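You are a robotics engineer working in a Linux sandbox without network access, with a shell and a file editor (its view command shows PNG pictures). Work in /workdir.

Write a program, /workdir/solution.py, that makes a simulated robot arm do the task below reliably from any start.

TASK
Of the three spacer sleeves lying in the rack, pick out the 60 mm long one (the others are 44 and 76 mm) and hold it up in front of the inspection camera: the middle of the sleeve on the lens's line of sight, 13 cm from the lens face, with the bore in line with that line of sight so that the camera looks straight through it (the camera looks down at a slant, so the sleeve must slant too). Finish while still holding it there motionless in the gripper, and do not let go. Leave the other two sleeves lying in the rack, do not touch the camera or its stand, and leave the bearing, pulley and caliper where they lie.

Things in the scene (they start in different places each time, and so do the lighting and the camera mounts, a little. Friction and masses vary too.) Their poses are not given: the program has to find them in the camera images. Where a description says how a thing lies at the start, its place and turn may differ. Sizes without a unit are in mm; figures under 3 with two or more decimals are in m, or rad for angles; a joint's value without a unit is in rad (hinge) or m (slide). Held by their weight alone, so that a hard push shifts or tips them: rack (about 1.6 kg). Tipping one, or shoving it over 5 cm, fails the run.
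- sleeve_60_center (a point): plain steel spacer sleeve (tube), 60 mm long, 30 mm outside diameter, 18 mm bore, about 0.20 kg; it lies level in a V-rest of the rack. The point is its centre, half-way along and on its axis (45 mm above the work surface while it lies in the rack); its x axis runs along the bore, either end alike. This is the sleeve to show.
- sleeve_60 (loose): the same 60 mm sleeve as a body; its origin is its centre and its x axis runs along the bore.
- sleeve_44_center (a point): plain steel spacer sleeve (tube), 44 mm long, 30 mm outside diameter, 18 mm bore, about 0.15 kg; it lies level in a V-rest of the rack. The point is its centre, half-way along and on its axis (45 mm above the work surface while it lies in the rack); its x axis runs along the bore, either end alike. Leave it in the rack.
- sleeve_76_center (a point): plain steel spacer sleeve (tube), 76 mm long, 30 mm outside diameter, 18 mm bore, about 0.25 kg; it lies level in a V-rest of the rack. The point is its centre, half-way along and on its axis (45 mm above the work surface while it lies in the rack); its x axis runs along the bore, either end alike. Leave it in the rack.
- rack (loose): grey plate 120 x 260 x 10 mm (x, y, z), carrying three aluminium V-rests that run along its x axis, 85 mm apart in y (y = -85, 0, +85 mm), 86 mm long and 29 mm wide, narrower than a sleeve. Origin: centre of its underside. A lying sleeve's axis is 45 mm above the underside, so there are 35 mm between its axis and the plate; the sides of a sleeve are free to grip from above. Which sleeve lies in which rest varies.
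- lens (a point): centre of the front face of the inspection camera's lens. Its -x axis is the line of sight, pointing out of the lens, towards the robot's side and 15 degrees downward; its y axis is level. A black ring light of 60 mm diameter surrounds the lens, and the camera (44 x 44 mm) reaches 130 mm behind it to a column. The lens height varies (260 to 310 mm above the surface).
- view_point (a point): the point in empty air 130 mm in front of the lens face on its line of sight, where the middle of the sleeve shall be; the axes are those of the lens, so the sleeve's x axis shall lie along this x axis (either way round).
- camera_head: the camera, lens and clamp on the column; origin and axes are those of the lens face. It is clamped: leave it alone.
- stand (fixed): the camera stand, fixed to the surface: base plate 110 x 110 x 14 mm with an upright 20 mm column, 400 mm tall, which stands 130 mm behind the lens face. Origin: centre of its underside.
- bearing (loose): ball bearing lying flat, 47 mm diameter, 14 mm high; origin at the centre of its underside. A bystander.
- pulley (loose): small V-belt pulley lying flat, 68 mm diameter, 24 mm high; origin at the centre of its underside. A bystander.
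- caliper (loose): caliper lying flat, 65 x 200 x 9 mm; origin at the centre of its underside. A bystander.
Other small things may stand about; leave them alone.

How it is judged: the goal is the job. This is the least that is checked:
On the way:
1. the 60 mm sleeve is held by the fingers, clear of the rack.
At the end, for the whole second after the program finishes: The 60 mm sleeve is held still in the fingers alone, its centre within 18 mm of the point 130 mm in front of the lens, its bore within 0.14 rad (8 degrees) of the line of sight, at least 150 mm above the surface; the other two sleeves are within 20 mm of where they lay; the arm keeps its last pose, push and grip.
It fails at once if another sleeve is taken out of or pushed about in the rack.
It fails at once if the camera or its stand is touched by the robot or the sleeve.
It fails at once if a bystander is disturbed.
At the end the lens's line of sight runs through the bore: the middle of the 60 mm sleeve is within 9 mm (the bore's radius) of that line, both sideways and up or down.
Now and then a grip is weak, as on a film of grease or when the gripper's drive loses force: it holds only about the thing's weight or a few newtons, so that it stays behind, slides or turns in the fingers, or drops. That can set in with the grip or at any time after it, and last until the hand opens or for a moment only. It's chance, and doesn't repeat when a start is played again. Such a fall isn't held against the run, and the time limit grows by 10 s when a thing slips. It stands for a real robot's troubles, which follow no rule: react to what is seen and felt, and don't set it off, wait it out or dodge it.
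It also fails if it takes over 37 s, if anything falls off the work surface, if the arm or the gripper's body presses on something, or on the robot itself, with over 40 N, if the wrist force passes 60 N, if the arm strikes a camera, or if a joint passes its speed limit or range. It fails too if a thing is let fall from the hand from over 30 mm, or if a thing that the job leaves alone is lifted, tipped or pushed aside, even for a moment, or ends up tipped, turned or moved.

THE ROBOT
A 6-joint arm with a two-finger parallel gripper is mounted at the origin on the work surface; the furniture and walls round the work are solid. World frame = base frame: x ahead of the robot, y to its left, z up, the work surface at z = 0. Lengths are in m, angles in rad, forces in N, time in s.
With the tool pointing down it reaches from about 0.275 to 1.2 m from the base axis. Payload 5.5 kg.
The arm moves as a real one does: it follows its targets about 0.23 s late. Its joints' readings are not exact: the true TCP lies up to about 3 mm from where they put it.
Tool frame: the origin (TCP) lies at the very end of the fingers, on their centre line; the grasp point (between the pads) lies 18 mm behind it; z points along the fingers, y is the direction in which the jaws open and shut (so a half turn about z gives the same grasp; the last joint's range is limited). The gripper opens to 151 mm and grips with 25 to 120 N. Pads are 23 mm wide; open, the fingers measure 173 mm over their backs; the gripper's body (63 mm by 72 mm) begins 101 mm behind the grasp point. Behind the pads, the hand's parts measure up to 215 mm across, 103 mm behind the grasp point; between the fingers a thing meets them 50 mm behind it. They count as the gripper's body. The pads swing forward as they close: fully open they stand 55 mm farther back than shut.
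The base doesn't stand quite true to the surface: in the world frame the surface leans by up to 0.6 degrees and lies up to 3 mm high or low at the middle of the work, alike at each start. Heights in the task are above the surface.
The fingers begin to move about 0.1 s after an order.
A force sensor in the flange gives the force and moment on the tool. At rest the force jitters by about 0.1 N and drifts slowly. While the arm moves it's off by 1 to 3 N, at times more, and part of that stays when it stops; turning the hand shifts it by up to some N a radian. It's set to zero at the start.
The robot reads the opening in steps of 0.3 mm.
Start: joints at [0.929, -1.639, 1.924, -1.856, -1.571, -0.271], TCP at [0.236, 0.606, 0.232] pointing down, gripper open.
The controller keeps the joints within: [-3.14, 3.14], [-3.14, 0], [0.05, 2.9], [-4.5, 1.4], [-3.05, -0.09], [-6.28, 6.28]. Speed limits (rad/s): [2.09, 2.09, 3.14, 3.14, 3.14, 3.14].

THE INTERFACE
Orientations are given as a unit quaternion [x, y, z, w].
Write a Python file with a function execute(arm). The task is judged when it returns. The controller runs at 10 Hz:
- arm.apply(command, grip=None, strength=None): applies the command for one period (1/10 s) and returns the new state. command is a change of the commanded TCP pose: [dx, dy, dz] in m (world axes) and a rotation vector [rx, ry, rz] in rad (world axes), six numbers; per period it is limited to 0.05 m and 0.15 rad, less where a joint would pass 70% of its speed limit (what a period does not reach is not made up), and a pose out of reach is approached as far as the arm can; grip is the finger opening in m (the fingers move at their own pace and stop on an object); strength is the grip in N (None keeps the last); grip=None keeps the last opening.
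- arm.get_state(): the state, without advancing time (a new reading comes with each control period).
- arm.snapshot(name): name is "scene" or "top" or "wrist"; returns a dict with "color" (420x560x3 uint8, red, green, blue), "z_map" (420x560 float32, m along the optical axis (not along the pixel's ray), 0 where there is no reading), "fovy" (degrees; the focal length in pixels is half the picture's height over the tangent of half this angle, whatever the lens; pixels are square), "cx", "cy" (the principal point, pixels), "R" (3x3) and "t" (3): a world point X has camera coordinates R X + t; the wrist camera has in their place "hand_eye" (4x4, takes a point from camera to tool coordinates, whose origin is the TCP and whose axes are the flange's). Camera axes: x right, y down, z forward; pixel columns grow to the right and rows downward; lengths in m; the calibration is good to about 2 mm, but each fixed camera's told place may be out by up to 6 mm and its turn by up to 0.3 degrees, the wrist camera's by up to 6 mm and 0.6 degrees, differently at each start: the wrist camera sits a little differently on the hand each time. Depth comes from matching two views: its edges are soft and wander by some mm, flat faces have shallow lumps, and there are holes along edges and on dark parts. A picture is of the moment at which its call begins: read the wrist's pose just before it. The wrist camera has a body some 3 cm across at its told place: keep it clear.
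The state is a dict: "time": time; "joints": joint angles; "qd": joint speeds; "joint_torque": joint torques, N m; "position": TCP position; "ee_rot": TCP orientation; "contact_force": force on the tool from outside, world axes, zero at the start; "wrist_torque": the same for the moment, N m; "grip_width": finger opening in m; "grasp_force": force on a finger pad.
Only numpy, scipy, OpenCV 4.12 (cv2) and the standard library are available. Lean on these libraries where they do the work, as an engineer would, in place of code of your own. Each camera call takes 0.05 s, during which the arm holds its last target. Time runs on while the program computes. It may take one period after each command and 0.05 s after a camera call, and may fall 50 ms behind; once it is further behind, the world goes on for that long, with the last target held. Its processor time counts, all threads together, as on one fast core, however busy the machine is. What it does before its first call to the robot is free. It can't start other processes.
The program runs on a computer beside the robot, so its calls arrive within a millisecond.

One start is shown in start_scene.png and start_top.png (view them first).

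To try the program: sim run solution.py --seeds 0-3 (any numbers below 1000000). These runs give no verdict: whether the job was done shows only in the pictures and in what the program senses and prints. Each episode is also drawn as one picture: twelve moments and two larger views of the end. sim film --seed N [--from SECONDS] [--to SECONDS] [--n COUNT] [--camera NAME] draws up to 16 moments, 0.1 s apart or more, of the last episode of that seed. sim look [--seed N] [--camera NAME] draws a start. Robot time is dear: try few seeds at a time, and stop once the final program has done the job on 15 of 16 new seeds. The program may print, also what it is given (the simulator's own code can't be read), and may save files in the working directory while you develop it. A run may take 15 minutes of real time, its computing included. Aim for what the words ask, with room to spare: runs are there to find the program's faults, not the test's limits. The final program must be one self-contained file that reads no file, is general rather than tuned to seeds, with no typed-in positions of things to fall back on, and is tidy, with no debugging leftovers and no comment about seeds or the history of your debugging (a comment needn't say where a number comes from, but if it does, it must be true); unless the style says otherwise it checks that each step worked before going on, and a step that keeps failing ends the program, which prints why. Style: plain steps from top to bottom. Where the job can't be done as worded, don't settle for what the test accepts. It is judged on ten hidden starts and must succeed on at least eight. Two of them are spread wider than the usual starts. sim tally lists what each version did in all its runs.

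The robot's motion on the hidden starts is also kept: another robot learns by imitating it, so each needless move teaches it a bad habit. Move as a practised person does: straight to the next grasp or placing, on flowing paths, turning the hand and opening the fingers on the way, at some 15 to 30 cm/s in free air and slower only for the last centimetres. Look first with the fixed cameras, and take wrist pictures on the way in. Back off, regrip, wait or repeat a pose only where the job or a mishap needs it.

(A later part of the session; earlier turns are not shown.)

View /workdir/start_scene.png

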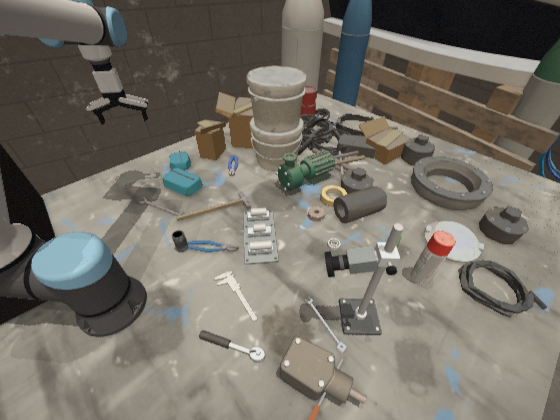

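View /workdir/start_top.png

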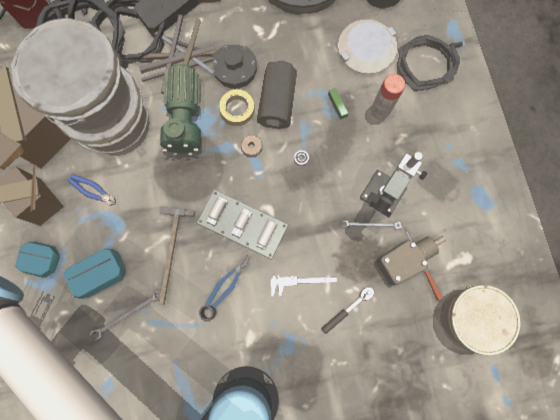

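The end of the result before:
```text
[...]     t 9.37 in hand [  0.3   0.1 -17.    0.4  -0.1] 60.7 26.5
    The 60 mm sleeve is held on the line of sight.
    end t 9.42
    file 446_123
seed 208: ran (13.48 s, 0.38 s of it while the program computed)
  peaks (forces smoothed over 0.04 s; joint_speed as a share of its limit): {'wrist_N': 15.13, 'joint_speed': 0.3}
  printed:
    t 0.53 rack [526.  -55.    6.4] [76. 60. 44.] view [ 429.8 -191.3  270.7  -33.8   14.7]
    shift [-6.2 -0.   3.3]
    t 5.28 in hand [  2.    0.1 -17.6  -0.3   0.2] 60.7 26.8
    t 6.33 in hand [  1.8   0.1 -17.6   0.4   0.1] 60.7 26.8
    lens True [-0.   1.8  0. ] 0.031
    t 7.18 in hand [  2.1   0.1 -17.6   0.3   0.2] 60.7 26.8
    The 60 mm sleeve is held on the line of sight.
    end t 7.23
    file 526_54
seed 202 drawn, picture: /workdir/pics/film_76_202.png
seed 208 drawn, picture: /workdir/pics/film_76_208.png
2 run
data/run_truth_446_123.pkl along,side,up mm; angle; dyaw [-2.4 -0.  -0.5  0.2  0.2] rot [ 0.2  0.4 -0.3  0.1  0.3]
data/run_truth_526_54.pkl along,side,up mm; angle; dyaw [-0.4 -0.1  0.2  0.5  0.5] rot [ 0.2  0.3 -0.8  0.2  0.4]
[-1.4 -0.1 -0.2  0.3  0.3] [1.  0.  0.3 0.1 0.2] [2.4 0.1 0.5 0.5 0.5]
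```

```bash
cd /workdir; python3 mkdev.py drop0.14; sim run dev.py --seeds 19,23,24,25 | grep -v 'in hand\|printed\|file\|shift\|fallen \['
```

```text
seed 19: ran (10.29 s, 0.44 s of it while the program computed)
  peaks (forces smoothed over 0.04 s; joint_speed as a share of its limit): {'wrist_N': 10.92, 'joint_speed': 0.36}
    t 0.52 rack [572.7 -22.9 -18.9] [44. 76. 60.] view [ 467.8 -153.   225.6  -33.7   14.7]
    Mishap: the sleeve is not between the pads.
    t 7.37 found [ 713.1 -165.3   14.6   80.9    0.1]
    Stopped: the hand has no room where the sleeve has fallen.
    end t 8.92
seed 23: ran (17.42 s, 0.38 s of it while the program computed)
  peaks (forces smoothed over 0.04 s; joint_speed as a share of its limit): {'wrist_N': 16.97, 'joint_speed': 0.29}
    t 0.53 rack [567.1  50.5 -28. ] [60. 76. 44.] view [478.5 -79.1 259.1 -34.5  14.8]
    Mishap: the grip has lost its force.
    t 6.12 found [523.7 -23.   43.8 -28.   -0.2]
    Mishap: the sleeve is not between the pads.
    t 10.82 found [ 436.6 -263.3   14.1  149.     0.2]
    lens True [-0.   3.   0.7] 0.059
    The 60 mm sleeve is held on the line of sight.
    end t 16.12
seed 24: ran (8.91 s, 0.11 s of it while the program computed)
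  peaks (forces smoothed over 0.04 s; joint_speed as a share of its limit): {'wrist_N': 13.31, 'joint_speed': 0.29}
    t 0.26 rack [464.5  78.9  -4.8] [44. 60. 76.] view [ 397.8 -330.2  241.5  -19.7   14.7]
    Mishap: the sleeve is not between the pads.
    t 7.51 found [ 586.3 -324.2   13.4 -144.2    0.2]
    Stopped: the hand has no room where the sleeve has fallen.
    end t 7.61
seed 25: ran (17.96 s, 0.31 s of it while the program computed)
  peaks (forces smoothed over 0.04 s; joint_speed as a share of its limit): {'wrist_N': 7.88, 'joint_speed': 0.34}
    t 0.46 rack [438.3  78.6 -14.4] [76. 44. 60.] view [ 458.8 -160.2  229.8  -26.1   14.7]
    Mishap: the sleeve is not between the pads.
    t 6.31 found [567.  -30.3  36.9  50.7  -0.1]
    Mishap: the 60 mm sleeve is not where it was expected.
    t 9.56 found [563.3 -32.1  39.2  62.   -0.1]
    Mishap: the 60 mm sleeve is not where it was expected.
    t 11.51 found [ 565.1  -32.4   36.6 -141.3    0.2]
    Mishap: the 60 mm sleeve is not where it was expected.
    t 13.76 found [564.6 -31.7  37.5  67.1  -0. ]
    Mishap: the 60 mm sleeve is not where it was expected.
    Stopped: 5 attempts went wrong.
    end t 16.66
seed 19 drawn, picture: /workdir/pics/film_80_19.png
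seed 23 drawn, picture: /workdir/pics/film_80_23.png
seed 24 drawn, picture: /workdir/pics/film_80_24.png
seed 25 drawn, picture: /workdir/pics/film_80_25.png
4 run
```

```bash
cd /workdir && cat solution.py
```

```bash
cd /workdir && ls; ls pics | tail -20; sim tally | tail -40
```

```text
"""Pick the 60 mm sleeve out of the rack and hold it on the inspection camera's line of sight.

The fixed cameras find the rack and the camera stand. The wrist camera refines the sleeve's place
on the way down, and on the way up sees both the held sleeve and the lens, so that most of the
cameras' mounting errors drop out. A sleeve that slips is laid back or found again, and regrasped.

Frames: the bench frame has z = 0 on the work surface; a sleeve's frame has x along the bore.
"""
from itertools import cycle, islice, product

import cv2
import numpy as np
from scipy.interpolate import BPoly
from scipy.ndimage import map_coordinates
from scipy.optimize import least_squares
from scipy.spatial.transform import Rotation

cv2.setNumThreads(1)

# The things
SLEEVE_LENGTH = 0.060
SLEEVE_RADIUS = 0.015
RACK_LENGTHS = np.array([0.044, 0.060, 0.076])
REST_Y = np.array([-0.085, 0.0, 0.085])
REST_HEIGHT = 0.045
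SLANT = np.radians(15)
LENS_TO_COLUMN = 0.130
RING_RADIUS = 0.030
VIEW_DISTANCE = 0.130

# Vision
AREA = np.array([[0.10, -0.70], [1.20, 0.70]])   # corners of the searched part of the bench
CELL = 0.004                                     # cell size of height maps
SUBPIXEL = 8                                     # samples per pixel across an edge

# The hand
PAD_WIDTH = 0.023
FINGER_THICKNESS = 0.011
GRASP_DEPTH = 0.018
OPENING = 0.064
STRENGTH = 60.0
LINK_X = 0.0128                                  # tool x of the side of the fingers' inner links
LINK_Z, LINK_SLOPE = -0.1322, 0.34               # fully open, it is seen at z = LINK_Z + LINK_SLOPE * |y|
HAND_BALLS = np.array([[0, 0, -0.018, 0.035], [0.098, 0, -0.224, 0.030]]      # x, y, z, radius
                      + [[0, y, z, 0.035] for y in (-0.035, 0.035) for z in (-0.07, -0.12)]
                      + [[0, 0, z, 0.050] for z in (-0.15, -0.19, -0.23, -0.27, -0.31, -0.35)])

# The arm's wrist
WRIST = np.array([0.0, 0.0, -0.40])              # where the last two joint axes cross, tool frame
WRIST_OFFSET = 0.174                             # how far the wrist stands left of the arm's plane
WRIST_BALLS = np.array([[0, 0, 0], [-0.12, 0, 0], [-0.12, -0.14, 0]])     # ahead, left and up from WRIST
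WRIST_RADIUS = 0.065

# Motion
PERIOD = 0.1
LAG = 2                          # periods by which the arm trails its target
SPEED = 0.28                     # m/s
SPEED_UP, SLOW_DOWN = 0.6, 0.3   # m/s^2
TURN_RATE = 1.1                  # rad/s
BUMP_FORCE = 20.0                # N
ATTEMPTS = 5


class Failure(Exception):
    """The job cannot go on."""


class Mishap(Exception):
    """This attempt went wrong, but another may succeed."""


# ---------------------------------------------------------------- geometry

def pose(x=0.0, y=0.0, z=0.0, yaw=0.0, rise=0.0):
    """4x4 pose whose x axis has heading `yaw` and climbs by `rise`."""
    cy, sy, cr, sr = np.cos(yaw), np.sin(yaw), np.cos(rise), np.sin(rise)
    return np.array([[cy * cr, -sy, -cy * sr, x],
                     [sy * cr, cy, -sy * sr, y],
                     [sr, 0.0, cr, z],
                     [0.0, 0.0, 0.0, 1.0]])


def difference(a, b):
    """The shift and rotation vector, in world axes, that take pose a to pose b."""
    return np.r_[b[:3, 3] - a[:3, 3], Rotation.from_matrix(b[:3, :3] @ a[:3, :3].T).as_rotvec()]


def moved(T, change):
    """Pose T after a shift and a rotation vector in world axes."""
    result = np.eye(4)
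    result[:3, :3] = Rotation.from_rotvec(change[3:]).as_matrix() @ T[:3, :3]
    result[:3, 3] = T[:3, 3] + change[:3]
    return result


def close_to(a, b, distance, angle):
    change = difference(a, b)
    return np.linalg.norm(change[:3]) < distance and np.linalg.norm(change[3:]) < angle


def transform(T, points):
    return points @ T[:3, :3].T + T[:3, 3]


def unit(v):
    return v / np.linalg.norm(v, axis=-1, keepdims=True)


def ease(u):
    u = np.clip(u, 0, 1)
    return u * u * (3 - 2 * u)


def held_pose(depth=GRASP_DEPTH):
    """In the tool frame, a sleeve that lies squarely `depth` behind the fingertips."""
    return pose(z=-depth) @ np.diag([1.0, -1.0, -1.0, 1.0])


def box(T, x, y, z):
    return T, (x / 2, y / 2, z / 2), False


def cylinder(T, length, diameter):
    """A cylinder along the x axis of T."""
    return T, (length / 2, diameter / 2, diameter / 2), True


class Shape:
    """A union of boxes and cylinders."""

    def __init__(self, solids):
        self.T, self.half, self.round = (np.array(column) for column in zip(*solids))

    def distance_to(self, k, points):
        """Signed distances of the points from solid number k (one number, or one for each point)."""
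        local = np.einsum("...i,...ij->...j", points - self.T[k, :3, 3], self.T[k, :3, :3])
        x, y, z = np.moveaxis(np.abs(local), -1, 0)
        hx, hy, hz = np.moveaxis(self.half[k], -1, 0)
        a = x - hx
        b = np.where(self.round[k], np.hypot(y, z), y) - hy
        c = np.where(self.round[k], -1.0, z - hz)
        outside = np.sqrt(sum(np.maximum(q, 0) ** 2 for q in (a, b, c)))
        return outside + np.minimum(np.maximum(np.maximum(a, b), c), 0)

    def distances(self, points):
        """Signed distances, one row for each solid."""
        return np.array([self.distance_to(k, points) for k in range(len(self.T))])

    def place(self, k, local):
        """Positions of points that are given in units of their solid's half sizes."""
        return np.einsum("nij,nj->ni", self.T[k, :3, :3], local * self.half[k]) + self.T[k, :3, 3]

    def outline(self, eye, spacing):
        """Short pieces of all edges and silhouettes: solid number, start and end of each."""
        def along(k, axis, point):
            line = np.tile(point, (int(2 * self.half[k, axis] / spacing) + 2, 1))
            line[:, axis] = np.linspace(-0.9, 0.9, len(line))
            return k, line

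        lines = []
        for k, (T, radius) in enumerate(zip(self.T, self.half[:, 1])):
            if self.round[k]:
                a = np.linspace(0, 2 * np.pi, int(2 * np.pi * radius / spacing) + 4)
                lines += [(k, np.c_[np.full_like(a, end), np.cos(a), np.sin(a)]) for end in (-1, 1)]
                _, y, z = (eye - T[:3, 3]) @ T[:3, :3]
                graze = np.arccos(min(radius / np.hypot(y, z), 1.0))
                lines += [along(k, 0, [0.0, np.cos(b), np.sin(b)])
                          for b in np.arctan2(z, y) + [-graze, graze]]
            else:
                lines += [along(k, axis, np.roll([0.0, u, v], axis))
                          for axis in range(3) for u in (-1, 1) for v in (-1, 1)]
        return (np.concatenate([np.full(len(line) - 1, k) for k, line in lines]),
                np.concatenate([line[:-1] for _, line in lines]),
                np.concatenate([line[1:] for _, line in lines]))


def lens_pose(stand):
    """A stand is given by its column's x and y, its yaw and the height of the lens."""
    x, y, yaw, height = stand
    return pose(x, y, height, yaw) @ pose(-LENS_TO_COLUMN, rise=SLANT)


def stand_shape(stand):
    x, y, yaw, height = stand
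    lens, foot = lens_pose(stand), pose(x, y, 0.0, yaw)
    return Shape([cylinder(lens @ pose(0.007), 0.012, 2 * RING_RADIUS),             # ring light
                  cylinder(lens @ pose(0.032), 0.038, 0.034),                       # lens barrel
                  box(lens @ pose(0.081), 0.060, 0.044, 0.044),                     # camera
                  box(foot @ pose(z=height + 0.038), 0.042, 0.044, 0.046),          # clamp
                  cylinder(foot @ pose(z=0.200, rise=np.pi / 2), 0.400, 0.020),     # column
                  box(foot @ pose(z=0.007), 0.110, 0.110, 0.014)])                  # base plate


def rack_pose(rack):
    x, y, yaw = rack
    return pose(x, y, 0.0, yaw)


def rack_shape(rack, lengths):
    T = rack_pose(rack)
    return Shape([cylinder(T @ pose(0, y, REST_HEIGHT), length, 2 * SLEEVE_RADIUS)
                  for y, length in zip(REST_Y, lengths)]
                 + [box(T @ pose(0, y, 0.021), 0.086, 0.029, 0.022) for y in REST_Y]
                 + [box(T @ pose(z=0.005), 0.120, 0.260, 0.010)])


# ---------------------------------------------------------------- vision

class View:
    """A picture with depth; T takes camera coordinates to the frame that is worked in."""

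    def __init__(self, shot, T):
        self.T, self.color, self.depth = T, shot["color"], shot["z_map"]
        self.focal = self.depth.shape[0] / 2 / np.tan(np.radians(shot["fovy"]) / 2)
        self.centre = np.array([shot["cx"], shot["cy"]])

    def project(self, points):
        local = (points - self.T[:3, 3]) @ self.T[:3, :3]
        return local[:, :2] / local[:, 2:] * self.focal + self.centre, local[:, 2]

    def inside(self, pixels, margin):
        return np.all((pixels > margin) & (pixels < np.array(self.depth.shape[::-1]) - margin), axis=1)

    def cloud(self, step=1, smooth_only=False):
        """The measured points, if wished without those that are smeared across depth edges."""
        good = self.depth > 0
        if smooth_only:
            jump = cv2.morphologyEx(self.depth, cv2.MORPH_GRADIENT, np.ones((3, 3)))
            good &= jump < 8 * self.depth / self.focal
        v, u = (index * step for index in np.nonzero(good[::step, ::step]))
        z = self.depth[v, u]
        local = np.array([(u - self.centre[0]) * z / self.focal, (v - self.centre[1]) * z / self.focal, z])
        return (self.T[:3, :3] @ local + self.T[:3, 3:]).T

    def scan_edges(self, shape, reach):
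        """Colour contrast across the shape's visible edges, to `reach` pixels on either side.

        Returns for each piece of edge its solid's number, its place on that solid, its pixel,
        its normal in the picture and the contrast along that normal."""
        eye = self.T[:3, 3]
        k, start, end = shape.outline(eye, spacing=2 * np.linalg.norm(shape.T[0, :3, 3] - eye) / self.focal)
        local = (start + end) / 2
        points = shape.place(k, local)
        pixel, z = self.project(points)
        tangent = self.project(shape.place(k, end))[0] - self.project(shape.place(k, start))[0]
        measured = map_coordinates(self.depth, pixel.T[::-1], order=0)
        towards_eye = points + unit(eye - points) * np.array([0.003, 0.012, 0.03])[:, None, None]
        visible = (self.inside(pixel, 3) & ((measured == 0) | (measured > z - 0.05))
                   & (shape.distances(towards_eye).min(axis=(0, 1)) > -0.0004)
                   & (np.linalg.norm(tangent, axis=1) > 0.7))
        if not visible.any():
            raise Failure("a fixed camera cannot see the rack or the stand")
        pixel, across = pixel[visible], unit(tangent[visible])[:, ::-1] * [1, -1]
        offsets = np.linspace(-reach - 0.5, reach + 0.5, int((2 * reach + 1) * SUBPIXEL) + 1)
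        line = np.float32(pixel[:, None] + across[:, None] * offsets[:, None])
        profile = cv2.remap(np.sqrt(np.float32(self.color)), line, None, cv2.INTER_CUBIC,
                            borderMode=cv2.BORDER_REPLICATE)
        contrast = np.linalg.norm(profile[:, SUBPIXEL:] - profile[:, :-SUBPIXEL], axis=2)
        return k[visible], local[visible], pixel, across, contrast


def camera_pose(shot):
    T = np.eye(4)
    T[:3, :3], T[:3, 3] = shot["R"].T, -shot["R"].T @ shot["t"]
    return T


def fit_bench(view):
    """The pose of the bench frame, from the plane on which most of the view's points lie."""
    points = view.cloud(step=3)
    points = points[np.all((points[:, :2] > AREA[0]) & (points[:, :2] < AREA[1]), axis=1)]
    terms, plane = np.c_[points[:, :2], np.ones(len(points))], np.zeros(3)
    for gate in (0.025, 0.010, 0.006, 0.005, 0.005):
        flat = np.abs(points[:, 2] - terms @ plane) < gate
        plane = np.linalg.lstsq(terms[flat], points[flat, 2], rcond=None)[0]
    return moved(np.eye(4), np.array([0, 0, plane[2], plane[1], -plane[0], 0]))


def search_shape(view, make_shape, params, reach=8):
    """The x, y and yaw, on a grid round `params`, that put most of the outline on colour edges."""
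    k, local, pixel, across, contrast = view.scan_edges(make_shape(params), reach)
    nudges = np.eye(3, len(params)) * [[0.002], [0.002], [0.015]]
    slopes = [np.sum((view.project(make_shape(params + nudge).place(k, local))[0] - pixel) * across, axis=1)
              for nudge in nudges]
    grid = np.indices((17, 17, 17)).reshape(3, -1).T - 8
    index = (np.float32(grid) @ np.float32(slopes) + reach) * SUBPIXEL
    index = np.clip(index + 0.5, 0, contrast.shape[1] - 1).astype(np.int32)
    votes = np.tanh(contrast / 1.5)[np.arange(len(k)), index].sum(axis=1)
    return params + grid[votes.argmax()] @ nudges


def fit_shape(view, points, make_shape, params):
    """Fit a shape to colour edges and depth points; None if too little of its outline matches."""
    shape = make_shape(params)
    points = points[points[:, 2] > 0.025]
    points = points[np.all(np.abs(points[:, :2] - shape.T[:, :2, 3].mean(axis=0)) < 0.15, axis=1)]
    points = points[shape.distances(points).min(axis=0) < 0.012]
    points = points[::len(points) // 800 + 1]
    depth_noise = 0.006 * np.linalg.norm(shape.T[0, :3, 3] - view.T[:3, 3])
    for reach in (2.0, 1.5):
        shape = make_shape(params)
        distances = shape.distances(points)
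        near = np.abs(distances.min(axis=0)) < 0.007
        owner, surface = distances.argmin(axis=0)[near], points[near]
        k, local, pixel, across, contrast = view.scan_edges(shape, reach)
        offset = contrast.argmax(axis=1) / SUBPIXEL - reach
        found = (contrast.max(axis=1) > 0.5) & (np.abs(offset) < reach)
        if found.sum() < 20:
            return None
        edge = pixel + across * offset[:, None]

        def residuals(trial):
            shape = make_shape(trial)
            miss = np.sum((view.project(shape.place(k, local))[0] - edge) * across, axis=1)
            return np.r_[miss[found] / 0.4, shape.distance_to(owner, surface) / depth_noise]

        params = least_squares(residuals, params, loss="soft_l1", ftol=1e-3, max_nfev=12, x_scale="jac").x
    return params if np.mean(found & (np.abs(offset) < 0.7 * reach)) > 0.35 else None


def refine(views, clouds, make_shape, rough, name):
    """The mean of a thing's fits in the fixed cameras' views."""
    fits = [fit_shape(view, points, make_shape, search_shape(view, make_shape, rough))
            for view, points in zip(views, clouds)]
    fits = [fit for fit in fits if fit is not None]
    if not fits:
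        raise Failure(f"the {name} does not match its outline in either fixed camera")
    return np.mean(fits, axis=0)


def height_map(points):
    """The highest point in each cell; rows go with y and columns with x."""
    size = np.round((AREA[1] - AREA[0]) / CELL).astype(int)
    column, row = np.round((points[:, :2] - AREA[0]) / CELL).astype(int).T
    inside = (column >= 0) & (column < size[0]) & (row >= 0) & (row < size[1])
    heights = np.zeros(size[0] * size[1], np.float32)
    np.maximum.at(heights, (row * size[0] + column)[inside], np.float32(points[inside, 2]))
< truncated lines 338-572 >
...01):
                return
            if periods % 10 == 0:
                self.target = self.tool()
            self.follow([goal], check=check)
        raise Failure("the arm cannot reach its target")

    def bump_guard(self):
        """A check that stops the arm if the hand meets something, net of the sensor's sideways offset."""
        free = self.state["contact_force"] * [1, 1, 0]

        def check():
            if np.linalg.norm(self.state["contact_force"] - free) > BUMP_FORCE:
                self.step(moved(self.tool(), np.array([0, 0, 0.004, 0, 0, 0])))
                raise Mishap("the hand bumped into something")
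        return check

    def look(self):
        """A wrist picture and the tool pose at which it was taken."""
        self.state = self.arm.get_state()
        return self.arm.snapshot("wrist"), self.tool()

    def look_around(self):
        """The world points that the wrist camera sees, without the hand's own."""
        shot, tool = self.look()
        points = View(shot, self.hand_eye).cloud(step=2, smooth_only=True)
        x, y, z = points.T
        fingers = (z < 0.005) & (np.abs(y) > self.state["grip_width"] / 2 - 0.003)
        return transform(tool, points[(np.abs(x) > 0.035) | ~(fingers | (z < -0.055))])

    def set_grip(self, width):
        """Order a new opening and wait until the fingers have stopped."""
        for periods in range(15):
            before = self.state["grip_width"]
            self.step(self.target, width)
            if periods > 1 and abs(self.state["grip_width"] - before) < 0.0005:
                return

    def holds_something(self):
        return 0.012 < self.state["grip_width"] < 0.036 and self.state["grasp_force"] > 0.1

    def check_grip(self):
        if not 0.021 < self.state["grip_width"] < 0.035:      # the fingers give a little under load
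            raise Mishap("the sleeve is not between the pads")
        if self.weak_periods > 1:
            raise Mishap("the grip has lost its force")

    def sleeve_in_hand(self, shot):
        """The sleeve's pose in the tool frame, or None if it is not seen between the pads."""
        points = View(shot, self.hand_eye).cloud(step=2, smooth_only=True)
        points = points[(np.abs(points[:, 1]) < 0.012) & (np.abs(points[:, 2] + GRASP_DEPTH) < 0.045)]
        for rise in (0.0, 0.5, -0.5, 1.0, -1.0):
            sleeve = measure_sleeve(points, held_pose() @ pose(rise=rise))
            if sleeve is not None:
                return sleeve
        return None


def sweep(robot, goal, lift, drop, bends):
    """Poses, a period apart, of one flowing move from the robot's target to the goal.

    With `lift` it leaves, and with `drop` it arrives, along the fingers; otherwise level.
    The two bends pull its first and its second half aside."""
    start = robot.target
    change = difference(start, goal)
    angle = np.linalg.norm(change[3:])
    if angle > np.pi / 2 and abs(robot.state["joints"][5] - change[5]) > 1.4 * np.pi:
        change[3:] *= 1 - 2 * np.pi / angle      # turn the other way, so as not to wind up the last joint
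    lead = min(0.045, np.linalg.norm(change[:2]))
    first, last = -start[:3, 2] * lift * lead, change[:3] - goal[:3, 2] * drop * lead
    level, across = max(first[2], last[2]) + lift * drop * lead, (last - first) * [1, 1, 0]
    leave = first - start[:3, 2] * 0.7 * (level - first[2]) if lift else first + across / 2
    arrive = last - goal[:3, 2] * 0.9 * (level - last[2]) if drop else last - across / 2
    u = np.linspace(0, 1, 100)
    arc = BPoly(np.array([first, leave + bends[0], arrive + bends[1], last])[:, None], [0, 1])(u)
    line = np.vstack([np.linspace(np.zeros(3), first, 20), arc, np.linspace(last, change[:3], 20)])
    begin = 0.3 if lift and angle > np.pi / 2 else 0.0      # a big turn waits until the hand is in the open
    turned = np.r_[np.zeros(20), ease((u - begin) / ((0.75 if drop else 0.9) - begin)), np.ones(20)]

    ds = np.linalg.norm(np.diff(line, axis=0), axis=1) + 1e-9
    s = np.cumsum(ds) - ds / 2
    speed = np.minimum(SPEED, np.sqrt(2 * np.minimum(SPEED_UP * s, SLOW_DOWN * (ds.sum() - s))))
    dt = np.maximum(ds / speed, np.diff(turned) * np.linalg.norm(change[3:]) / TURN_RATE)
    time = np.r_[0, np.cumsum(dt)]
    ticks = np.linspace(0, time[-1], int(time[-1] / PERIOD) + 2)[1:]
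    changes = np.c_[line, np.outer(turned, change[3:])]
    return [moved(start, row) for row in np.array([np.interp(ticks, time, c) for c in changes.T]).T]


def clear_sweeps(robot, scene, goal, lift, drop):
    """Sweeps that keep clear of the inspection camera, bent to, from or round it, straightest first."""
    towards, aside = unit(scene.view_pose()[:3, :2].T * [1, 1, 0])
    wanted = np.clip(0.55 * scene.clearance([robot.target, goal]), 0.008, 0.04)
    bends = product((0.0, -0.07, -0.18), (*np.arange(0.0, 0.25, 0.02), -0.06, -0.15), (0.0, 0.12, -0.12))
    for early, late, side in sorted(bends, key=lambda bend: np.abs(bend) @ [2, 1, 3]):
        path = sweep(robot, goal, lift, drop, np.outer([early, late], towards) + side * aside)
        if scene.clearance(path) > wanted:
            yield path


def plan(robot, scene, goal, lift=False, drop=False):
    for path in clear_sweeps(robot, scene, goal, lift, drop):
        return path
    raise Failure("there is no way that keeps clear of the inspection camera")


def plan_carry(robot, scene, goal):
    """The way to the goal, in two parts between which the wrist camera should see the lens."""
    for path in islice(clear_sweeps(robot, scene, goal, lift=True, drop=False), 30):
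        sights = [i for i, T in enumerate(path[:-LAG - 2]) if close_to(T, goal, 0.13, np.inf)
                  and scene.shows_lens(robot.first_shot, T @ robot.hand_eye)]
        if sights:
            cut = sights[len(sights) // 2] + LAG + 1
            return path[:cut], path[cut:]
    path = plan(robot, scene, goal, lift=True)
    return path[:-4], path[-4:]


def steer(path, goal):
    """The path, eased over so as to end at a slightly different goal."""
    change = difference(path[-1], goal)
    return [moved(T, change * ease((i + 1) / (0.6 * len(path)))) for i, T in enumerate(path)]


def split(path, where):
    """The path before and from its first pose that meets the condition."""
    first = next((i for i, T in enumerate(path) if where(T)), len(path) - 1)
    return path[:first], path[first:]


# ---------------------------------------------------------------- the steps

def either_way(scene, sleeve):
    """The sleeve's pose both ways round, first that which turns the hand least on its way to the lens."""
    return sorted([sleeve, sleeve @ pose(yaw=np.pi)], key=lambda T: -T[:3, 0] @ scene.view_pose()[:3, 0])


def hand_at(scene, sleeve, held):
    """The tool pose that has the sleeve at `held` in the hand, turned away from the camera if need be."""
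    tools = [T @ np.linalg.inv(held) for T in either_way(scene, sleeve)]
    return next((T for T in tools if scene.clearance([T]) > 0.015), tools[0])


def in_the_way(tool, opening, points):
    """How many of the points the fingers, their links and the gripper's body would run into."""
    x, y, z = transform(np.linalg.inv(tool), points).T
    x, y = np.abs(x), np.abs(y) - opening / 2
    return np.sum((z < 0.0) & (x < PAD_WIDTH / 2 + 0.002) & (y < FINGER_THICKNESS + 0.001)
                  | (z < -0.04) & (x < 0.03) & (y < 0.045)
                  | (z < -0.11) & (x < 0.05) & (y < 0.045))


def grasp_fallen(scene, sleeve, points):
    """The plainest grasp that clears the bench, the camera and the points beside a fallen sleeve."""
    to_bench, ways = np.linalg.inv(scene.bench), either_way(scene, sleeve)
    x, y, z = transform(np.linalg.inv(sleeve), points).T
    on_sleeve = (np.abs(x) < 0.6 * SLEEVE_LENGTH) & (np.hypot(y, z) < SLEEVE_RADIUS + 0.004)
    points = points[~on_sleeve & (np.hypot(x, y) < 0.15) & (transform(to_bench, points)[:, 2] > 0.005)]
    options = product((0.0, 0.18, -0.18, 0.35, -0.35, 0.5, -0.5), (0.0, 0.1, -0.1, 0.2, -0.2), (0, 1))
    for pitch, roll, way in sorted(options, key=lambda option: np.abs(option) @ [1, 1, 0.25]):
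        corner = abs(np.sin(pitch)) * PAD_WIDTH / 2 + abs(roll) * 0.02      # how far a fingertip dips
        depth = min((to_bench @ sleeve)[2, 3] - corner - 0.003, GRASP_DEPTH)
        rolled = moved(ways[way], np.r_[0, 0, 0, roll * sleeve[:3, 0]])
        for along in (0.0, 0.010, -0.010):
            held = held_pose(depth) @ pose(rise=pitch) @ pose(along)
            tool = rolled @ np.linalg.inv(held)
            if (depth < 0.0055 or np.linalg.norm(transform(tool, WRIST)[:2]) < 0.25
                    or scene.clearance([tool @ pose(z=-back) for back in (0, 0.05, 0.10)]) < 0.015):
                continue
            for opening in (OPENING, 0.050, 0.040):
                if in_the_way(tool, opening, points) < 8:
                    return tool, held, opening
    raise Failure("the hand has no room where the sleeve has fallen")


def choose_grasp(scene, sleeve, points):
    """The tool pose, the sleeve's pose in the hand and the opening with which to grasp it."""
    if scene.home is None:
        return hand_at(scene, sleeve, held_pose()), held_pose(), OPENING
    if close_to(sleeve, scene.home, 0.02, 0.1):
        square = pose(*difference(scene.home, sleeve)[:3]) @ scene.home
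        return hand_at(scene, square, held_pose()), held_pose(), OPENING
    return grasp_fallen(scene, sleeve, points)


def spot_sleeve(points, place):
    """The pose of the 60 mm sleeve, if the points show it at about this place."""
    fits = (measure_sleeve(points, place @ pose(yaw=turn)) for turn in (0.0, 0.35, -0.35))
    return next((sleeve for sleeve in fits if sleeve is not None), None)


def pick(robot, scene, place):
    """Grasp the sleeve, which lies at about this place; returns its pose in the tool frame."""
    goal, _, _ = choose_grasp(scene, place, np.empty((0, 3)))
    descent = plan(robot, scene, goal, drop=True)
    for distance in (0.12, 0.07):      # a finger may hide the sleeve from the first look
        way_in, descent = split(descent, lambda T: close_to(T, goal, distance, 0.3))
        robot.follow(way_in, grip=OPENING)
        points = robot.look_around()
        sleeve = spot_sleeve(points, place)
        if sleeve is not None:
            break
    else:
        raise Mishap("the 60 mm sleeve is not where it was expected")
    if scene.home is None:
        scene.register(place, sleeve)

    grasp, held, opening = choose_grasp(scene, sleeve, points)
    if way_in and close_to(goal, grasp, 0.025, 0.15):
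        descent = steer(descent, grasp)
    else:
        descent = plan(robot, scene, grasp, drop=True)
    guard = robot.bump_guard()
    robot.follow(descent, grip=opening, check=guard)
    robot.settle(0.008, check=guard)
    robot.set_grip(0.0)
    robot.check_grip()
    return held


def checked_hold(held):
    """The sleeve's pose in the tool frame, provided that it sits well enough to be shown like that."""
    if held is None or held[2, 3] > -0.005 or not close_to(held, held_pose(), 0.025, 0.25):
        raise Mishap("the sleeve sits badly in the fingers")
    return held


def present(robot, scene, grasped):
    """Carry the sleeve to the line of sight and make sure that it sits still there."""
    end_for_end = robot.target[:3, 0] @ scene.view_pose()[:3, 0] < 0

    def goal(held):
        return scene.view_pose() @ pose(yaw=np.pi * end_for_end) @ np.linalg.inv(held)

    carry, arrival = plan_carry(robot, scene, goal(checked_hold(grasped)))
    lift, carry = split(carry, lambda T: T[2, 3] > robot.target[2, 3] + 0.09)
    robot.follow(lift, check=robot.check_grip)
    if not close_to(checked_hold(robot.sleeve_in_hand(robot.look()[0])), grasped, 0.008, 0.15):
        raise Mishap("the sleeve slipped as it was lifted")
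    robot.follow(carry, check=robot.check_grip)

    shot, tool = robot.look()
    held = checked_hold(robot.sleeve_in_hand(shot))
    robot.follow(arrival[:1], check=robot.check_grip)
    if not scene.sight_lens(shot, tool @ robot.hand_eye):
        print("The wrist camera did not see the lens: going by the fixed cameras.")
    robot.follow(steer(arrival[1:], goal(held)), check=robot.check_grip)

    for _ in range(3):
        robot.settle(0.0007, check=robot.check_grip)
        before, held = held, checked_hold(robot.sleeve_in_hand(robot.look()[0]))
        if close_to(held, before, 0.0012, 0.03) and robot.weak_periods == 0:
            return
        correction = plan(robot, scene, goal(held))
        robot.follow(correction + correction[-1:] * LAG, check=robot.check_grip)
    raise Mishap("the sleeve keeps creeping in the fingers")


def put_back(robot, scene):
    """Lay a badly held sleeve back in its rest; stops short if it is lost on the way."""
    held = robot.sleeve_in_hand(robot.look()[0])
    if held is None or not close_to(held, held_pose(), 0.04, 0.7):
        held = held_pose(0.0)
    goal = hand_at(scene, scene.home @ pose(z=0.002), held)
    guard = robot.bump_guard()

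    def check():
        guard()
        if not robot.holds_something():
            raise Mishap("the sleeve has dropped")

    try:
        robot.follow(plan(robot, scene, goal, lift=robot.target[2, 3] < 0.07, drop=True), check=check)
        robot.settle(0.002, check=check)
    except Mishap as mishap:
        print(f"While putting it back: {mishap}.")


def find_again(robot, scene):
    """Where the sleeve lies after a mishap; waits for it to stop rolling."""
    if measure_sleeve(robot.look_around(), scene.home) is not None:
        return scene.home
    if robot.target[2, 3] < 0.13:
        robot.follow(plan(robot, scene, robot.target @ pose(z=robot.target[2, 3] - 0.13)))
        robot.settle(0.01)
    trail = []
    for _ in range(30):
        trail = trail[-2:] + [scene.stray_sleeve(robot.arm)]
        seen = [T for T in trail if T is not None]
        if len(trail) == 3 and not seen:
            return scene.home
        if len(seen) == 3 and close_to(seen[0], seen[2], 0.004, np.inf):
            return seen[2]
        robot.follow([robot.target] * 2)
    raise Failure("the sleeve does not come to rest")


def execute(arm):
    try:
        robot = Robot(arm)
        scene = Scene(arm)
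        rests = cycle(scene.rests())
        for _ in range(ATTEMPTS):
            place = next(rests) if scene.home is None else find_again(robot, scene)
            try:
                held = pick(robot, scene, place)
                present(robot, scene, held)
                print("The 60 mm sleeve is held on the line of sight.")
                return
            except Mishap as mishap:
                print(f"Mishap: {mishap}.")
            if robot.holds_something():
                put_back(robot, scene)
            robot.set_grip(OPENING)
        raise Failure(f"{ATTEMPTS} attempts went wrong")
    except Failure as failure:
        print(f"Stopped: {failure}.")
```

```text
cap.py
core.py
data
dev.py
fk.py
j.py
lg.py
ls.py
mkdev.py
old
pics
solution.py
start_scene.png
start_top.png
survey.py
t1.py
t10.py
t11.py
t12.py
t13.py
t14.py
t15.py
t16.py
t17.py
t2.py
t3.py
t4.py
t5.py
t6.py
t7.py
t8.py
t9.py
truth.py
viz.py
z.py
z2.py
z3.py
z4.py
z5.py
film_73_210.png
film_73_211.png
film_73_212.png
film_73_213.png
film_73_214.png
film_73_215.png
film_74_202.png
film_76_202.png
film_76_208.png
film_80_19.png
film_80_23.png
film_80_24.png
film_80_25.png
look_2.png
part_0_202.png
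s.png
sd.png
w.png
z.png
z2.png
versions 1-3: 13 runs
version 4, dev.py: 4 runs, on seeds 0-3; peak wrist force 32 N, highest fall 2 mm, largest shift of a thing to be left alone 2 mm
version 5, dev.py: 4 runs, on seeds 0-3; peak wrist force 13 N, highest fall 0 mm, largest shift of a thing to be left alone 1 mm
version 6, dev.py: 8 runs, on seeds 2-9; peak wrist force 18 N, highest fall 0 mm, largest shift of a thing to be left alone 1 mm
version 7, dev.py: 8 runs, on seeds 10-17; peak wrist force 18 N, highest fall 0 mm, largest shift of a thing to be left alone 2 mm
version 8, dev.py: 4 runs, on seeds 18-21; peak wrist force 12 N, highest fall 149 mm, largest shift of a thing to be left alone 8 mm
version 9, dev.py: 4 runs, on seeds 18-21; peak wrist force 37 N, highest fall 137 mm, largest shift of a thing to be left alone 32 mm
version 10, dev.py: 4 runs, on seeds 19-20,22-23; peak wrist force 17 N, highest fall 148 mm, largest shift of a thing to be left alone 28 mm
version 11, dev.py: 8 runs, on seeds 100-107; peak wrist force 15 N, highest fall 0 mm, largest shift of a thing to be left alone 1 mm
version 12, solution.py: 16 runs, on seeds 200-215; peak wrist force 27 N, highest fall 8 mm, largest shift of a thing to be left alone 8 mm
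version 13, dev.py: 1 runs, on seeds 202; peak wrist force 16 N, highest fall 8 mm, largest shift of a thing to be left alone 9 mm
version 14, dev.py: 2 runs, on seeds 202,208; peak wrist force 20 N, highest fall 0 mm, largest shift of a thing to be left alone 1 mm
version 15, dev.py: 4 runs, on seeds 19,23-25; peak wrist force 17 N, highest fall 130 mm, largest shift of a thing to be left alone 31 mm
The program as it stands hasn't run.
```

```bash
cd /workdir && sed -n 336,575p solution.py
```

View /workdir/pics/film_80_25.png

```text
    heights = np.zeros(size[0] * size[1], np.float32)
    np.maximum.at(heights, (row * size[0] + column)[inside], np.float32(points[inside, 2]))
    return heights.reshape(size[::-1])


def clusters(points):
    """The points in groups that hang together as seen from above."""
    count, labels = cv2.connectedComponents(cv2.dilate(np.uint8(height_map(points) > 0), np.ones((3, 3))))
    label = map_coordinates(labels, ((points[:, :2] - AREA[0]) / CELL).T[::-1], order=0)
    return [points[label == i] for i in range(1, count)]


def spot_rack(points):
    """The rack, roughly, by matching its relief against the height map."""
    heights = cv2.pyrDown(np.minimum(height_map(points), 0.09))
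    x, y = np.meshgrid(np.arange(-8, 9) * 2 * CELL, np.arange(-17, 18) * 2 * CELL)
    ridges = (np.abs(x) < 0.032) & (np.abs(y[..., None] - REST_Y).min(axis=2) < SLEEVE_RADIUS)
    relief = cv2.GaussianBlur(np.float32(0.01 + 0.045 * ridges), (3, 3), 0)
    middle, side = (np.array(heights.shape[::-1]) - 1) / 2, max(heights.shape)
    matches = []
    for degrees in range(-90, 90, 5):
        turn = cv2.getRotationMatrix2D(middle, degrees, 1)
        turn[:, 2] += side / 2 - middle
        error, _, corner, _ = cv2.minMaxLoc(
            cv2.matchTemplate(cv2.warpAffine(heights, turn, (side, side)), relief, cv2.TM_SQDIFF))
        cell = cv2.invertAffineTransform(turn) @ [corner[0] + 8, corner[1] + 17, 1]
        matches.append((error, *(AREA[0] + 2 * CELL * cell), np.radians(degrees)))
    return np.array(min(matches)[1:])


def sleeve_lengths(clouds, rack):
    """The length of the sleeve in each rest, by ranking how far each spreads along its rest."""
    spread = np.zeros(len(REST_Y))
    for points in clouds:
        tops = points[(points[:, 2] > 0.044) & (points[:, 2] < 0.075)]
        x, y, _ = transform(np.linalg.inv(rack_pose(rack)), tops).T
        lanes = [x[(np.abs(x) < 0.055) & (np.abs(y - rest) < 0.025)] for rest in REST_Y]
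        if min(map(len, lanes)) >= 20:
            spread += [np.std(lane) for lane in lanes]
    if not spread.any():
        raise Failure("no rack with three sleeves was found")
    return RACK_LENGTHS[np.argsort(np.argsort(spread))]


def spot_stand(points):
    """The stand, roughly: a slim thing, high up, with the column's top at one end."""
    for blob in clusters(points[points[:, 2] > 0.25]):
        if len(blob) < 200 or not 0.36 < blob[:, 2].max() < 0.43:
            continue
        width, length = sorted(cv2.minAreaRect(np.float32(blob[:, :2]))[1])
        column = np.median(blob[blob[:, 2] > blob[:, 2].max() - 0.015, :2], axis=0)
        reach = np.linalg.norm(blob[:, :2] - column, axis=1)
        if width < 0.12 and 0.11 < length < 0.22 and reach.max() > 0.10:
            back = column - blob[reach > 0.07, :2].mean(axis=0)
            camera_top = np.median(blob[(reach > 0.04) & (reach < 0.07), 2])
            return np.array([*column, np.arctan2(back[1], back[0]), camera_top - 0.043])
    raise Failure("the inspection camera was not found")


def measure_sleeve(points, guess):
    """The pose of a 60 mm sleeve whose top side is among the points near `guess`, else None."""
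    points = transform(np.linalg.inv(guess), points)
    points = points[np.all(np.abs(points) < [0.06, 0.03, 0.04], axis=1)]
    core = points[(np.abs(points[:, 0]) < 0.015) & (np.abs(points[:, 1]) < 0.018)]
    if len(core) < 30:
        return None
    crest = np.median(core[core[:, 2] >= np.percentile(core[:, 2], 80)], axis=0)

    def local(p):
        T = pose(0, *p)
        return (points - T[:3, 3]) @ T[:3, :3]

    def off_surface(p):
        return np.linalg.norm(local(p)[:, 1:], axis=1) - SLEEVE_RADIUS

    params = np.array([crest[1], crest[2] - SLEEVE_RADIUS, 0.0, 0.0])
    for gate in (0.007, 0.003, 0.0015):
        top = (np.abs(off_surface(params)) < gate) & (local(params)[:, 2] > 0.005)
        if top.sum() < 80:
            return None
        params = least_squares(lambda p: off_surface(p)[top], params, loss="cauchy",
                               f_scale=0.001, x_scale="jac", max_nfev=6).x
    x, y, z = local(params).T
    on_surface = np.abs(off_surface(params)) < 0.002
    crown = on_surface & (z > 0.009)
    if crown.sum() < 60:
        return None
    start, end = np.percentile(x[crown], [1, 99])
    footprint = (x > start) & (x < end) & (np.abs(y) < 0.011) & (z > -0.005)
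    is_round = on_surface[footprint].mean() > 0.8 and np.std(y[crown]) > 0.0045
    length = end - start + 0.005      # the depth map rounds the ends off
    if not is_round or abs(params[1]) > 0.02 or abs(length - SLEEVE_LENGTH) > 0.007:
        return None
    return guess @ pose(0, *params) @ pose((start + end) / 2)


class Scene:
    """What the fixed cameras tell: the bench, the rack with its sleeves and the camera stand."""

    def __init__(self, arm):
        shots = {name: arm.snapshot(name) for name in ("top", "scene")}
        benches = [fit_bench(View(shot, camera_pose(shot))) for shot in shots.values()]
        self.bench = moved(benches[0], difference(*benches) / 2)
        self.cameras = {name: np.linalg.inv(bench) @ camera_pose(shots[name])
                        for name, bench in zip(shots, benches)}
        views = [View(shots[name], T) for name, T in self.cameras.items()]
        clouds = [view.cloud() for view in views]
        self.first_shots = shots

        rack = spot_rack(clouds[0])
        self.lengths = sleeve_lengths(clouds, rack)
        self.rack = refine(views, clouds, lambda p: rack_shape(p, self.lengths), rack, "rack")
        self.stand = refine(views, clouds, stand_shape, spot_stand(clouds[0]), "camera stand")
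        self.home = None      # the 60 mm sleeve's pose in its rest, once the wrist camera has seen it

    def rests(self):
        """Where sleeves lie in the rack, in the world, with the 60 mm one's likeliest place first."""
        order = np.argsort(np.abs(self.lengths - SLEEVE_LENGTH))
        return [self.bench @ rack_pose(self.rack) @ pose(0, y, REST_HEIGHT) for y in REST_Y[order]]

    def register(self, rest, sleeve):
        """Shift the fixed cameras' findings onto the sleeve as the wrist camera saw it in its rest."""
        shift = pose(*difference(rest, sleeve)[:3])
        self.bench, self.home = shift @ self.bench, shift @ rest

    def shows_lens(self, shot, camera):
        """Whether the front of the ring light would be in a picture from this pose, above the fingers."""
        view = View(shot, np.linalg.inv(self.bench @ lens_pose(self.stand)) @ camera)
        rim = RING_RADIUS * np.array([[0, -1, 0], [0, 1, 0], [0, 0, 1]])
        pixels, _ = view.project(rim)
        return view.inside(pixels, 24).all() and pixels[:, 1].max() < view.centre[1]

    def sight_lens(self, shot, camera):
        """Put the line of sight through the ring light in a wrist picture; tells whether that worked.

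        Only depth is used, as the colour picture is blurred by the hand's motion."""
        lens = lens_pose(self.stand)
        points = View(shot, np.linalg.inv(self.bench @ lens) @ camera).cloud(smooth_only=True)
        arc = points[np.all(np.abs(points - [0.007, 0.0, 0.025]) < [0.015, 0.045, 0.025], axis=1), 1:]

        def off_ring(centre):
            return np.linalg.norm(arc - centre, axis=1) - RING_RADIUS

        centre = np.zeros(2)
        for gate in (0.010, 0.003, 0.0015):
            near = np.abs(off_ring(centre)) < gate
            if near.sum() < 300 or np.ptp(arc[near, 0]) < 1.2 * RING_RADIUS:
                return False
            centre = least_squares(lambda c: off_ring(c)[near], centre, loss="cauchy",
                                   f_scale=0.001, x_scale=0.01).x
        if np.linalg.norm(centre) > 0.012:
            return False
        self.stand[[0, 1, 3]] += lens[:3, 1:3] @ centre
        return True

    def view_pose(self):
        """Where the sleeve shall be, in the world."""
        return self.bench @ lens_pose(self.stand) @ pose(-VIEW_DISTANCE)

    def clearance(self, path):
        """How near the hand and the wrist come to the camera and its stand on a path."""
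        centres = []
        for T in path:
            x, y, z = transform(T, WRIST)
            heading = np.arctan2(y, x) - np.arcsin(min(WRIST_OFFSET / np.hypot(x, y), 1.0))
            centres.append(np.vstack([transform(T, HAND_BALLS[:, :3]),
                                      transform(pose(x, y, z, heading), WRIST_BALLS)]))
        radii = np.r_[HAND_BALLS[:, 3], [WRIST_RADIUS] * len(WRIST_BALLS)]
        centres = transform(np.linalg.inv(self.bench), np.array(centres))
        return (stand_shape(self.stand).distances(centres) - radii).min()

    def stray_sleeve(self, arm):
        """The rough world pose of a sleeve that lies where there was none at the start, or None."""
        clouds = []
        for name, T in self.cameras.items():
            shot, old = arm.snapshot(name), self.first_shots[name]["z_map"]
            nearest = cv2.erode(cv2.medianBlur(np.where(old > 0, old, np.float32(9)), 3), np.ones((3, 3)))
            new = (old > 0) & (shot["z_map"] > 0) & (cv2.medianBlur(shot["z_map"], 3) < nearest - 0.008)
            new = cv2.morphologyEx(np.uint8(new), cv2.MORPH_OPEN, np.ones((3, 3)))
            clouds.append(View({**shot, "z_map": shot["z_map"] * new}, T).cloud())
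        points = np.vstack(clouds)
        blob = max(clusters(points[(points[:, 2] > 0.012) & (points[:, 2] < 0.08)]), key=len, default=[])
        if len(blob) < 45:
            return None
        axis = np.linalg.eigh(np.cov(blob[:, :2].T))[1][:, 1]
        height = max(np.percentile(blob[:, 2], 90) - SLEEVE_RADIUS, SLEEVE_RADIUS)
        return self.bench @ pose(*blob[:, :2].mean(axis=0), height, np.arctan2(axis[1], axis[0]))


# ---------------------------------------------------------------- the robot

class Robot:
    """The arm, its commanded pose and its wrist camera."""

    def __init__(self, arm):
        self.arm, self.state = arm, arm.get_state()
        self.target = self.tool()
        self.weak_periods = 0
        self.first_shot = arm.snapshot("wrist")
        self.hand_eye = self.calibrate(self.first_shot)

    def tool(self):
        T = np.eye(4)
        T[:3, :3], T[:3, 3] = Rotation.from_quat(self.state["ee_rot"]).as_matrix(), self.state["position"]
        return T

    def calibrate(self, shot):
        """The wrist camera's mount, corrected so that the open fingers are seen where they must be."""
        x, y, z = View(shot, shot["hand_eye"]).cloud().T
        pads = ((np.abs(z + 0.078) < 0.010) & (np.abs(x) < 0.025)
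                & (np.abs(np.abs(y) - self.state["grip_width"] / 2) < 0.02))
        if min(np.sum(pads & (y < 0)), np.sum(pads & (y > 0))) < 200:
            raise Failure("the wrist camera does not see the open fingers")
        side = np.percentile(x[pads], 85)
        faces = y[pads & (x < side - 0.004) & (x > side - 0.016)]
        middle = (np.median(faces[faces < 0]) + np.median(faces[faces > 0])) / 2
        x, y = x + PAD_WIDTH / 2 - side, np.abs(y - middle)
        links = (np.abs(x - LINK_X) < 0.002) & (y > 0.03) & (y < 0.065) & (z > -0.14) & (z < -0.09)
        sink = np.median(z[links] - LINK_Z - LINK_SLOPE * y[links])
        return pose(PAD_WIDTH / 2 - side, -middle, -sink) @ shot["hand_eye"]

    def step(self, T, grip=None):
        self.state = self.arm.apply(difference(self.target, T), grip=grip, strength=STRENGTH)
        self.target = T
        self.weak_periods = self.weak_periods + 1 if self.state["grasp_force"] < STRENGTH / 2 else 0

    def follow(self, path, grip=None, check=None):
        for T in path:
            self.step(T, grip)
            if check:
                check()

    def settle(self, tolerance, check=None):
        """Let the arm catch up with its target, and make up any part of it that was not taken."""
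        goal = self.target
        for periods in range(1, 31):
            if close_to(self.tool(), goal, tolerance, 0.01):
                return
            if periods % 10 == 0:
                self.target = self.tool()
```

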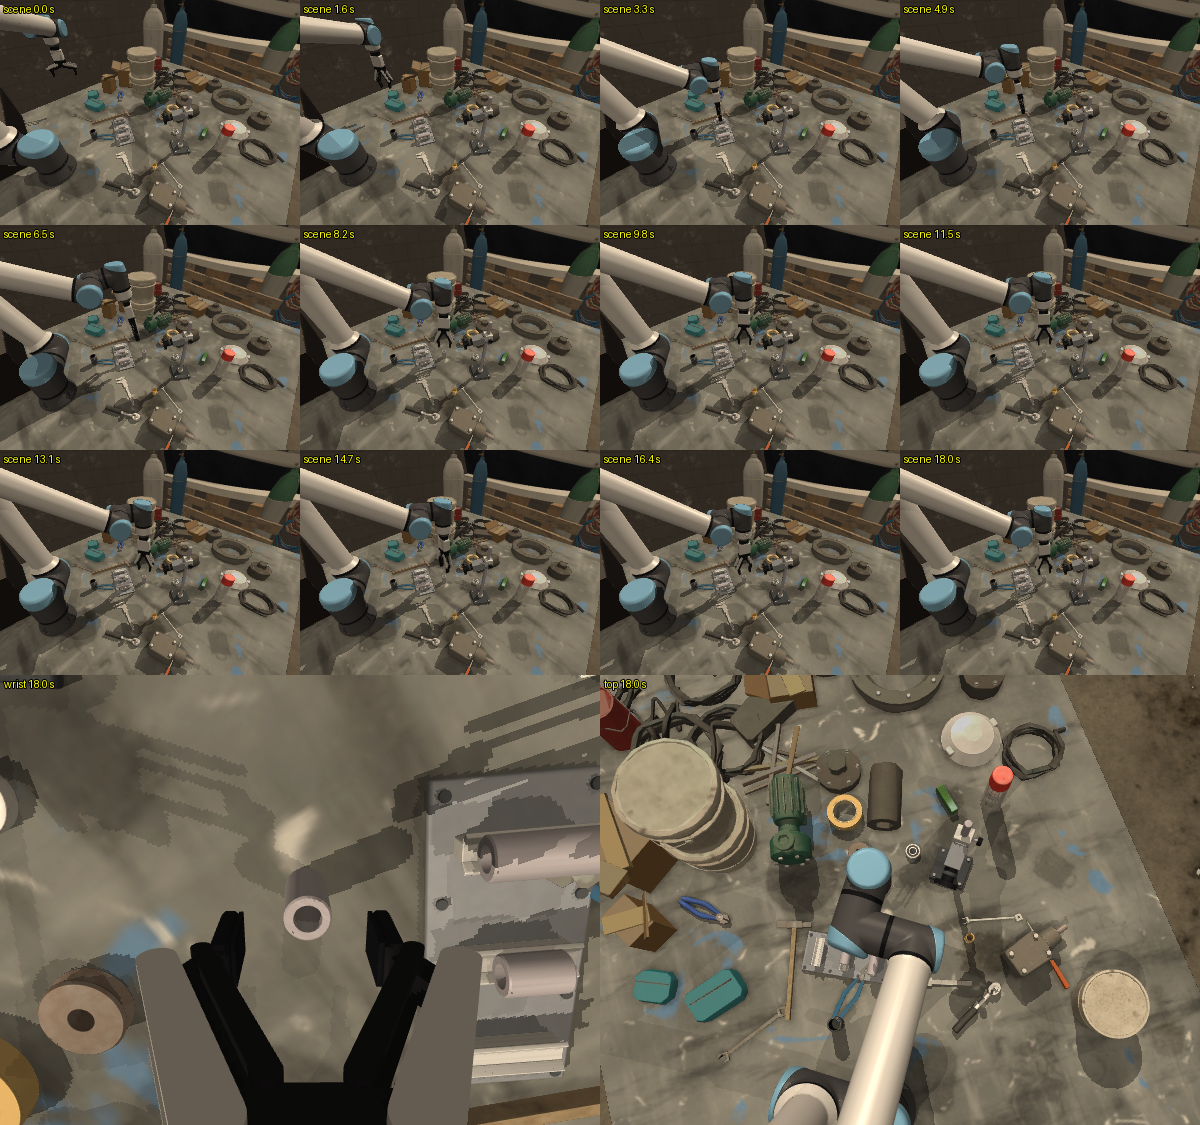

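```bash
cd /workdir && awk 'length>110' solution.py | wc -l; python3 -m pyflakes solution.py 2>&1 | head; sim run solution.py --seeds 300-307 2>&1 | tail -60
```

```text
0
seed 300: ran (8.5 s, 0.25 s of it while the program computed)
  peaks (forces smoothed over 0.04 s; joint_speed as a share of its limit): {'wrist_N': 6.84, 'joint_speed': 0.32}
  printed:
    The 60 mm sleeve is held on the line of sight.
seed 301: ran (11.12 s, 0.32 s of it while the program computed)
  peaks (forces smoothed over 0.04 s; joint_speed as a share of its limit): {'wrist_N': 14.0, 'joint_speed': 0.27}
  printed:
    Mishap: the grip has lost its force.
    The 60 mm sleeve is held on the line of sight.
seed 302: ran (9.03 s, 0.28 s of it while the program computed)
  peaks (forces smoothed over 0.04 s; joint_speed as a share of its limit): {'wrist_N': 12.83, 'joint_speed': 0.27}
  printed:
    The 60 mm sleeve is held on the line of sight.
seed 303: ran (9.2 s, 0.35 s of it while the program computed)
  peaks (forces smoothed over 0.04 s; joint_speed as a share of its limit): {'wrist_N': 14.86, 'joint_speed': 0.32}
  printed:
    The 60 mm sleeve is held on the line of sight.
seed 304: ran (1.87 s, 0.42 s of it while the program computed)
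  peaks (forces smoothed over 0.04 s; joint_speed as a share of its limit): {'wrist_N': 0.03, 'joint_speed': 0.0}
  printed:
    Stopped: there is no way that keeps clear of the inspection camera.
seed 305: ran (8.64 s, 0.19 s of it while the program computed)
  peaks (forces smoothed over 0.04 s; joint_speed as a share of its limit): {'wrist_N': 16.63, 'joint_speed': 0.27}
  printed:
    The 60 mm sleeve is held on the line of sight.
seed 306: ran (8.19 s, 0.24 s of it while the program computed)
  peaks (forces smoothed over 0.04 s; joint_speed as a share of its limit): {'wrist_N': 7.93, 'joint_speed': 0.29}
  printed:
    The 60 mm sleeve is held on the line of sight.
seed 307: ran (8.69 s, 0.24 s of it while the program computed)
  peaks (forces smoothed over 0.04 s; joint_speed as a share of its limit): {'wrist_N': 17.35, 'joint_speed': 0.27}
  printed:
    The 60 mm sleeve is held on the line of sight.
seed 300 drawn, picture: /workdir/pics/film_88_300.png
seed 301 drawn, picture: /workdir/pics/film_88_301.png
seed 302 drawn, picture: /workdir/pics/film_88_302.png
seed 303 drawn, picture: /workdir/pics/film_88_303.png
seed 305 drawn, picture: /workdir/pics/film_88_305.png
seed 306 drawn, picture: /workdir/pics/film_88_306.png
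seed 307 drawn, picture: /workdir/pics/film_88_307.png
8 run
```

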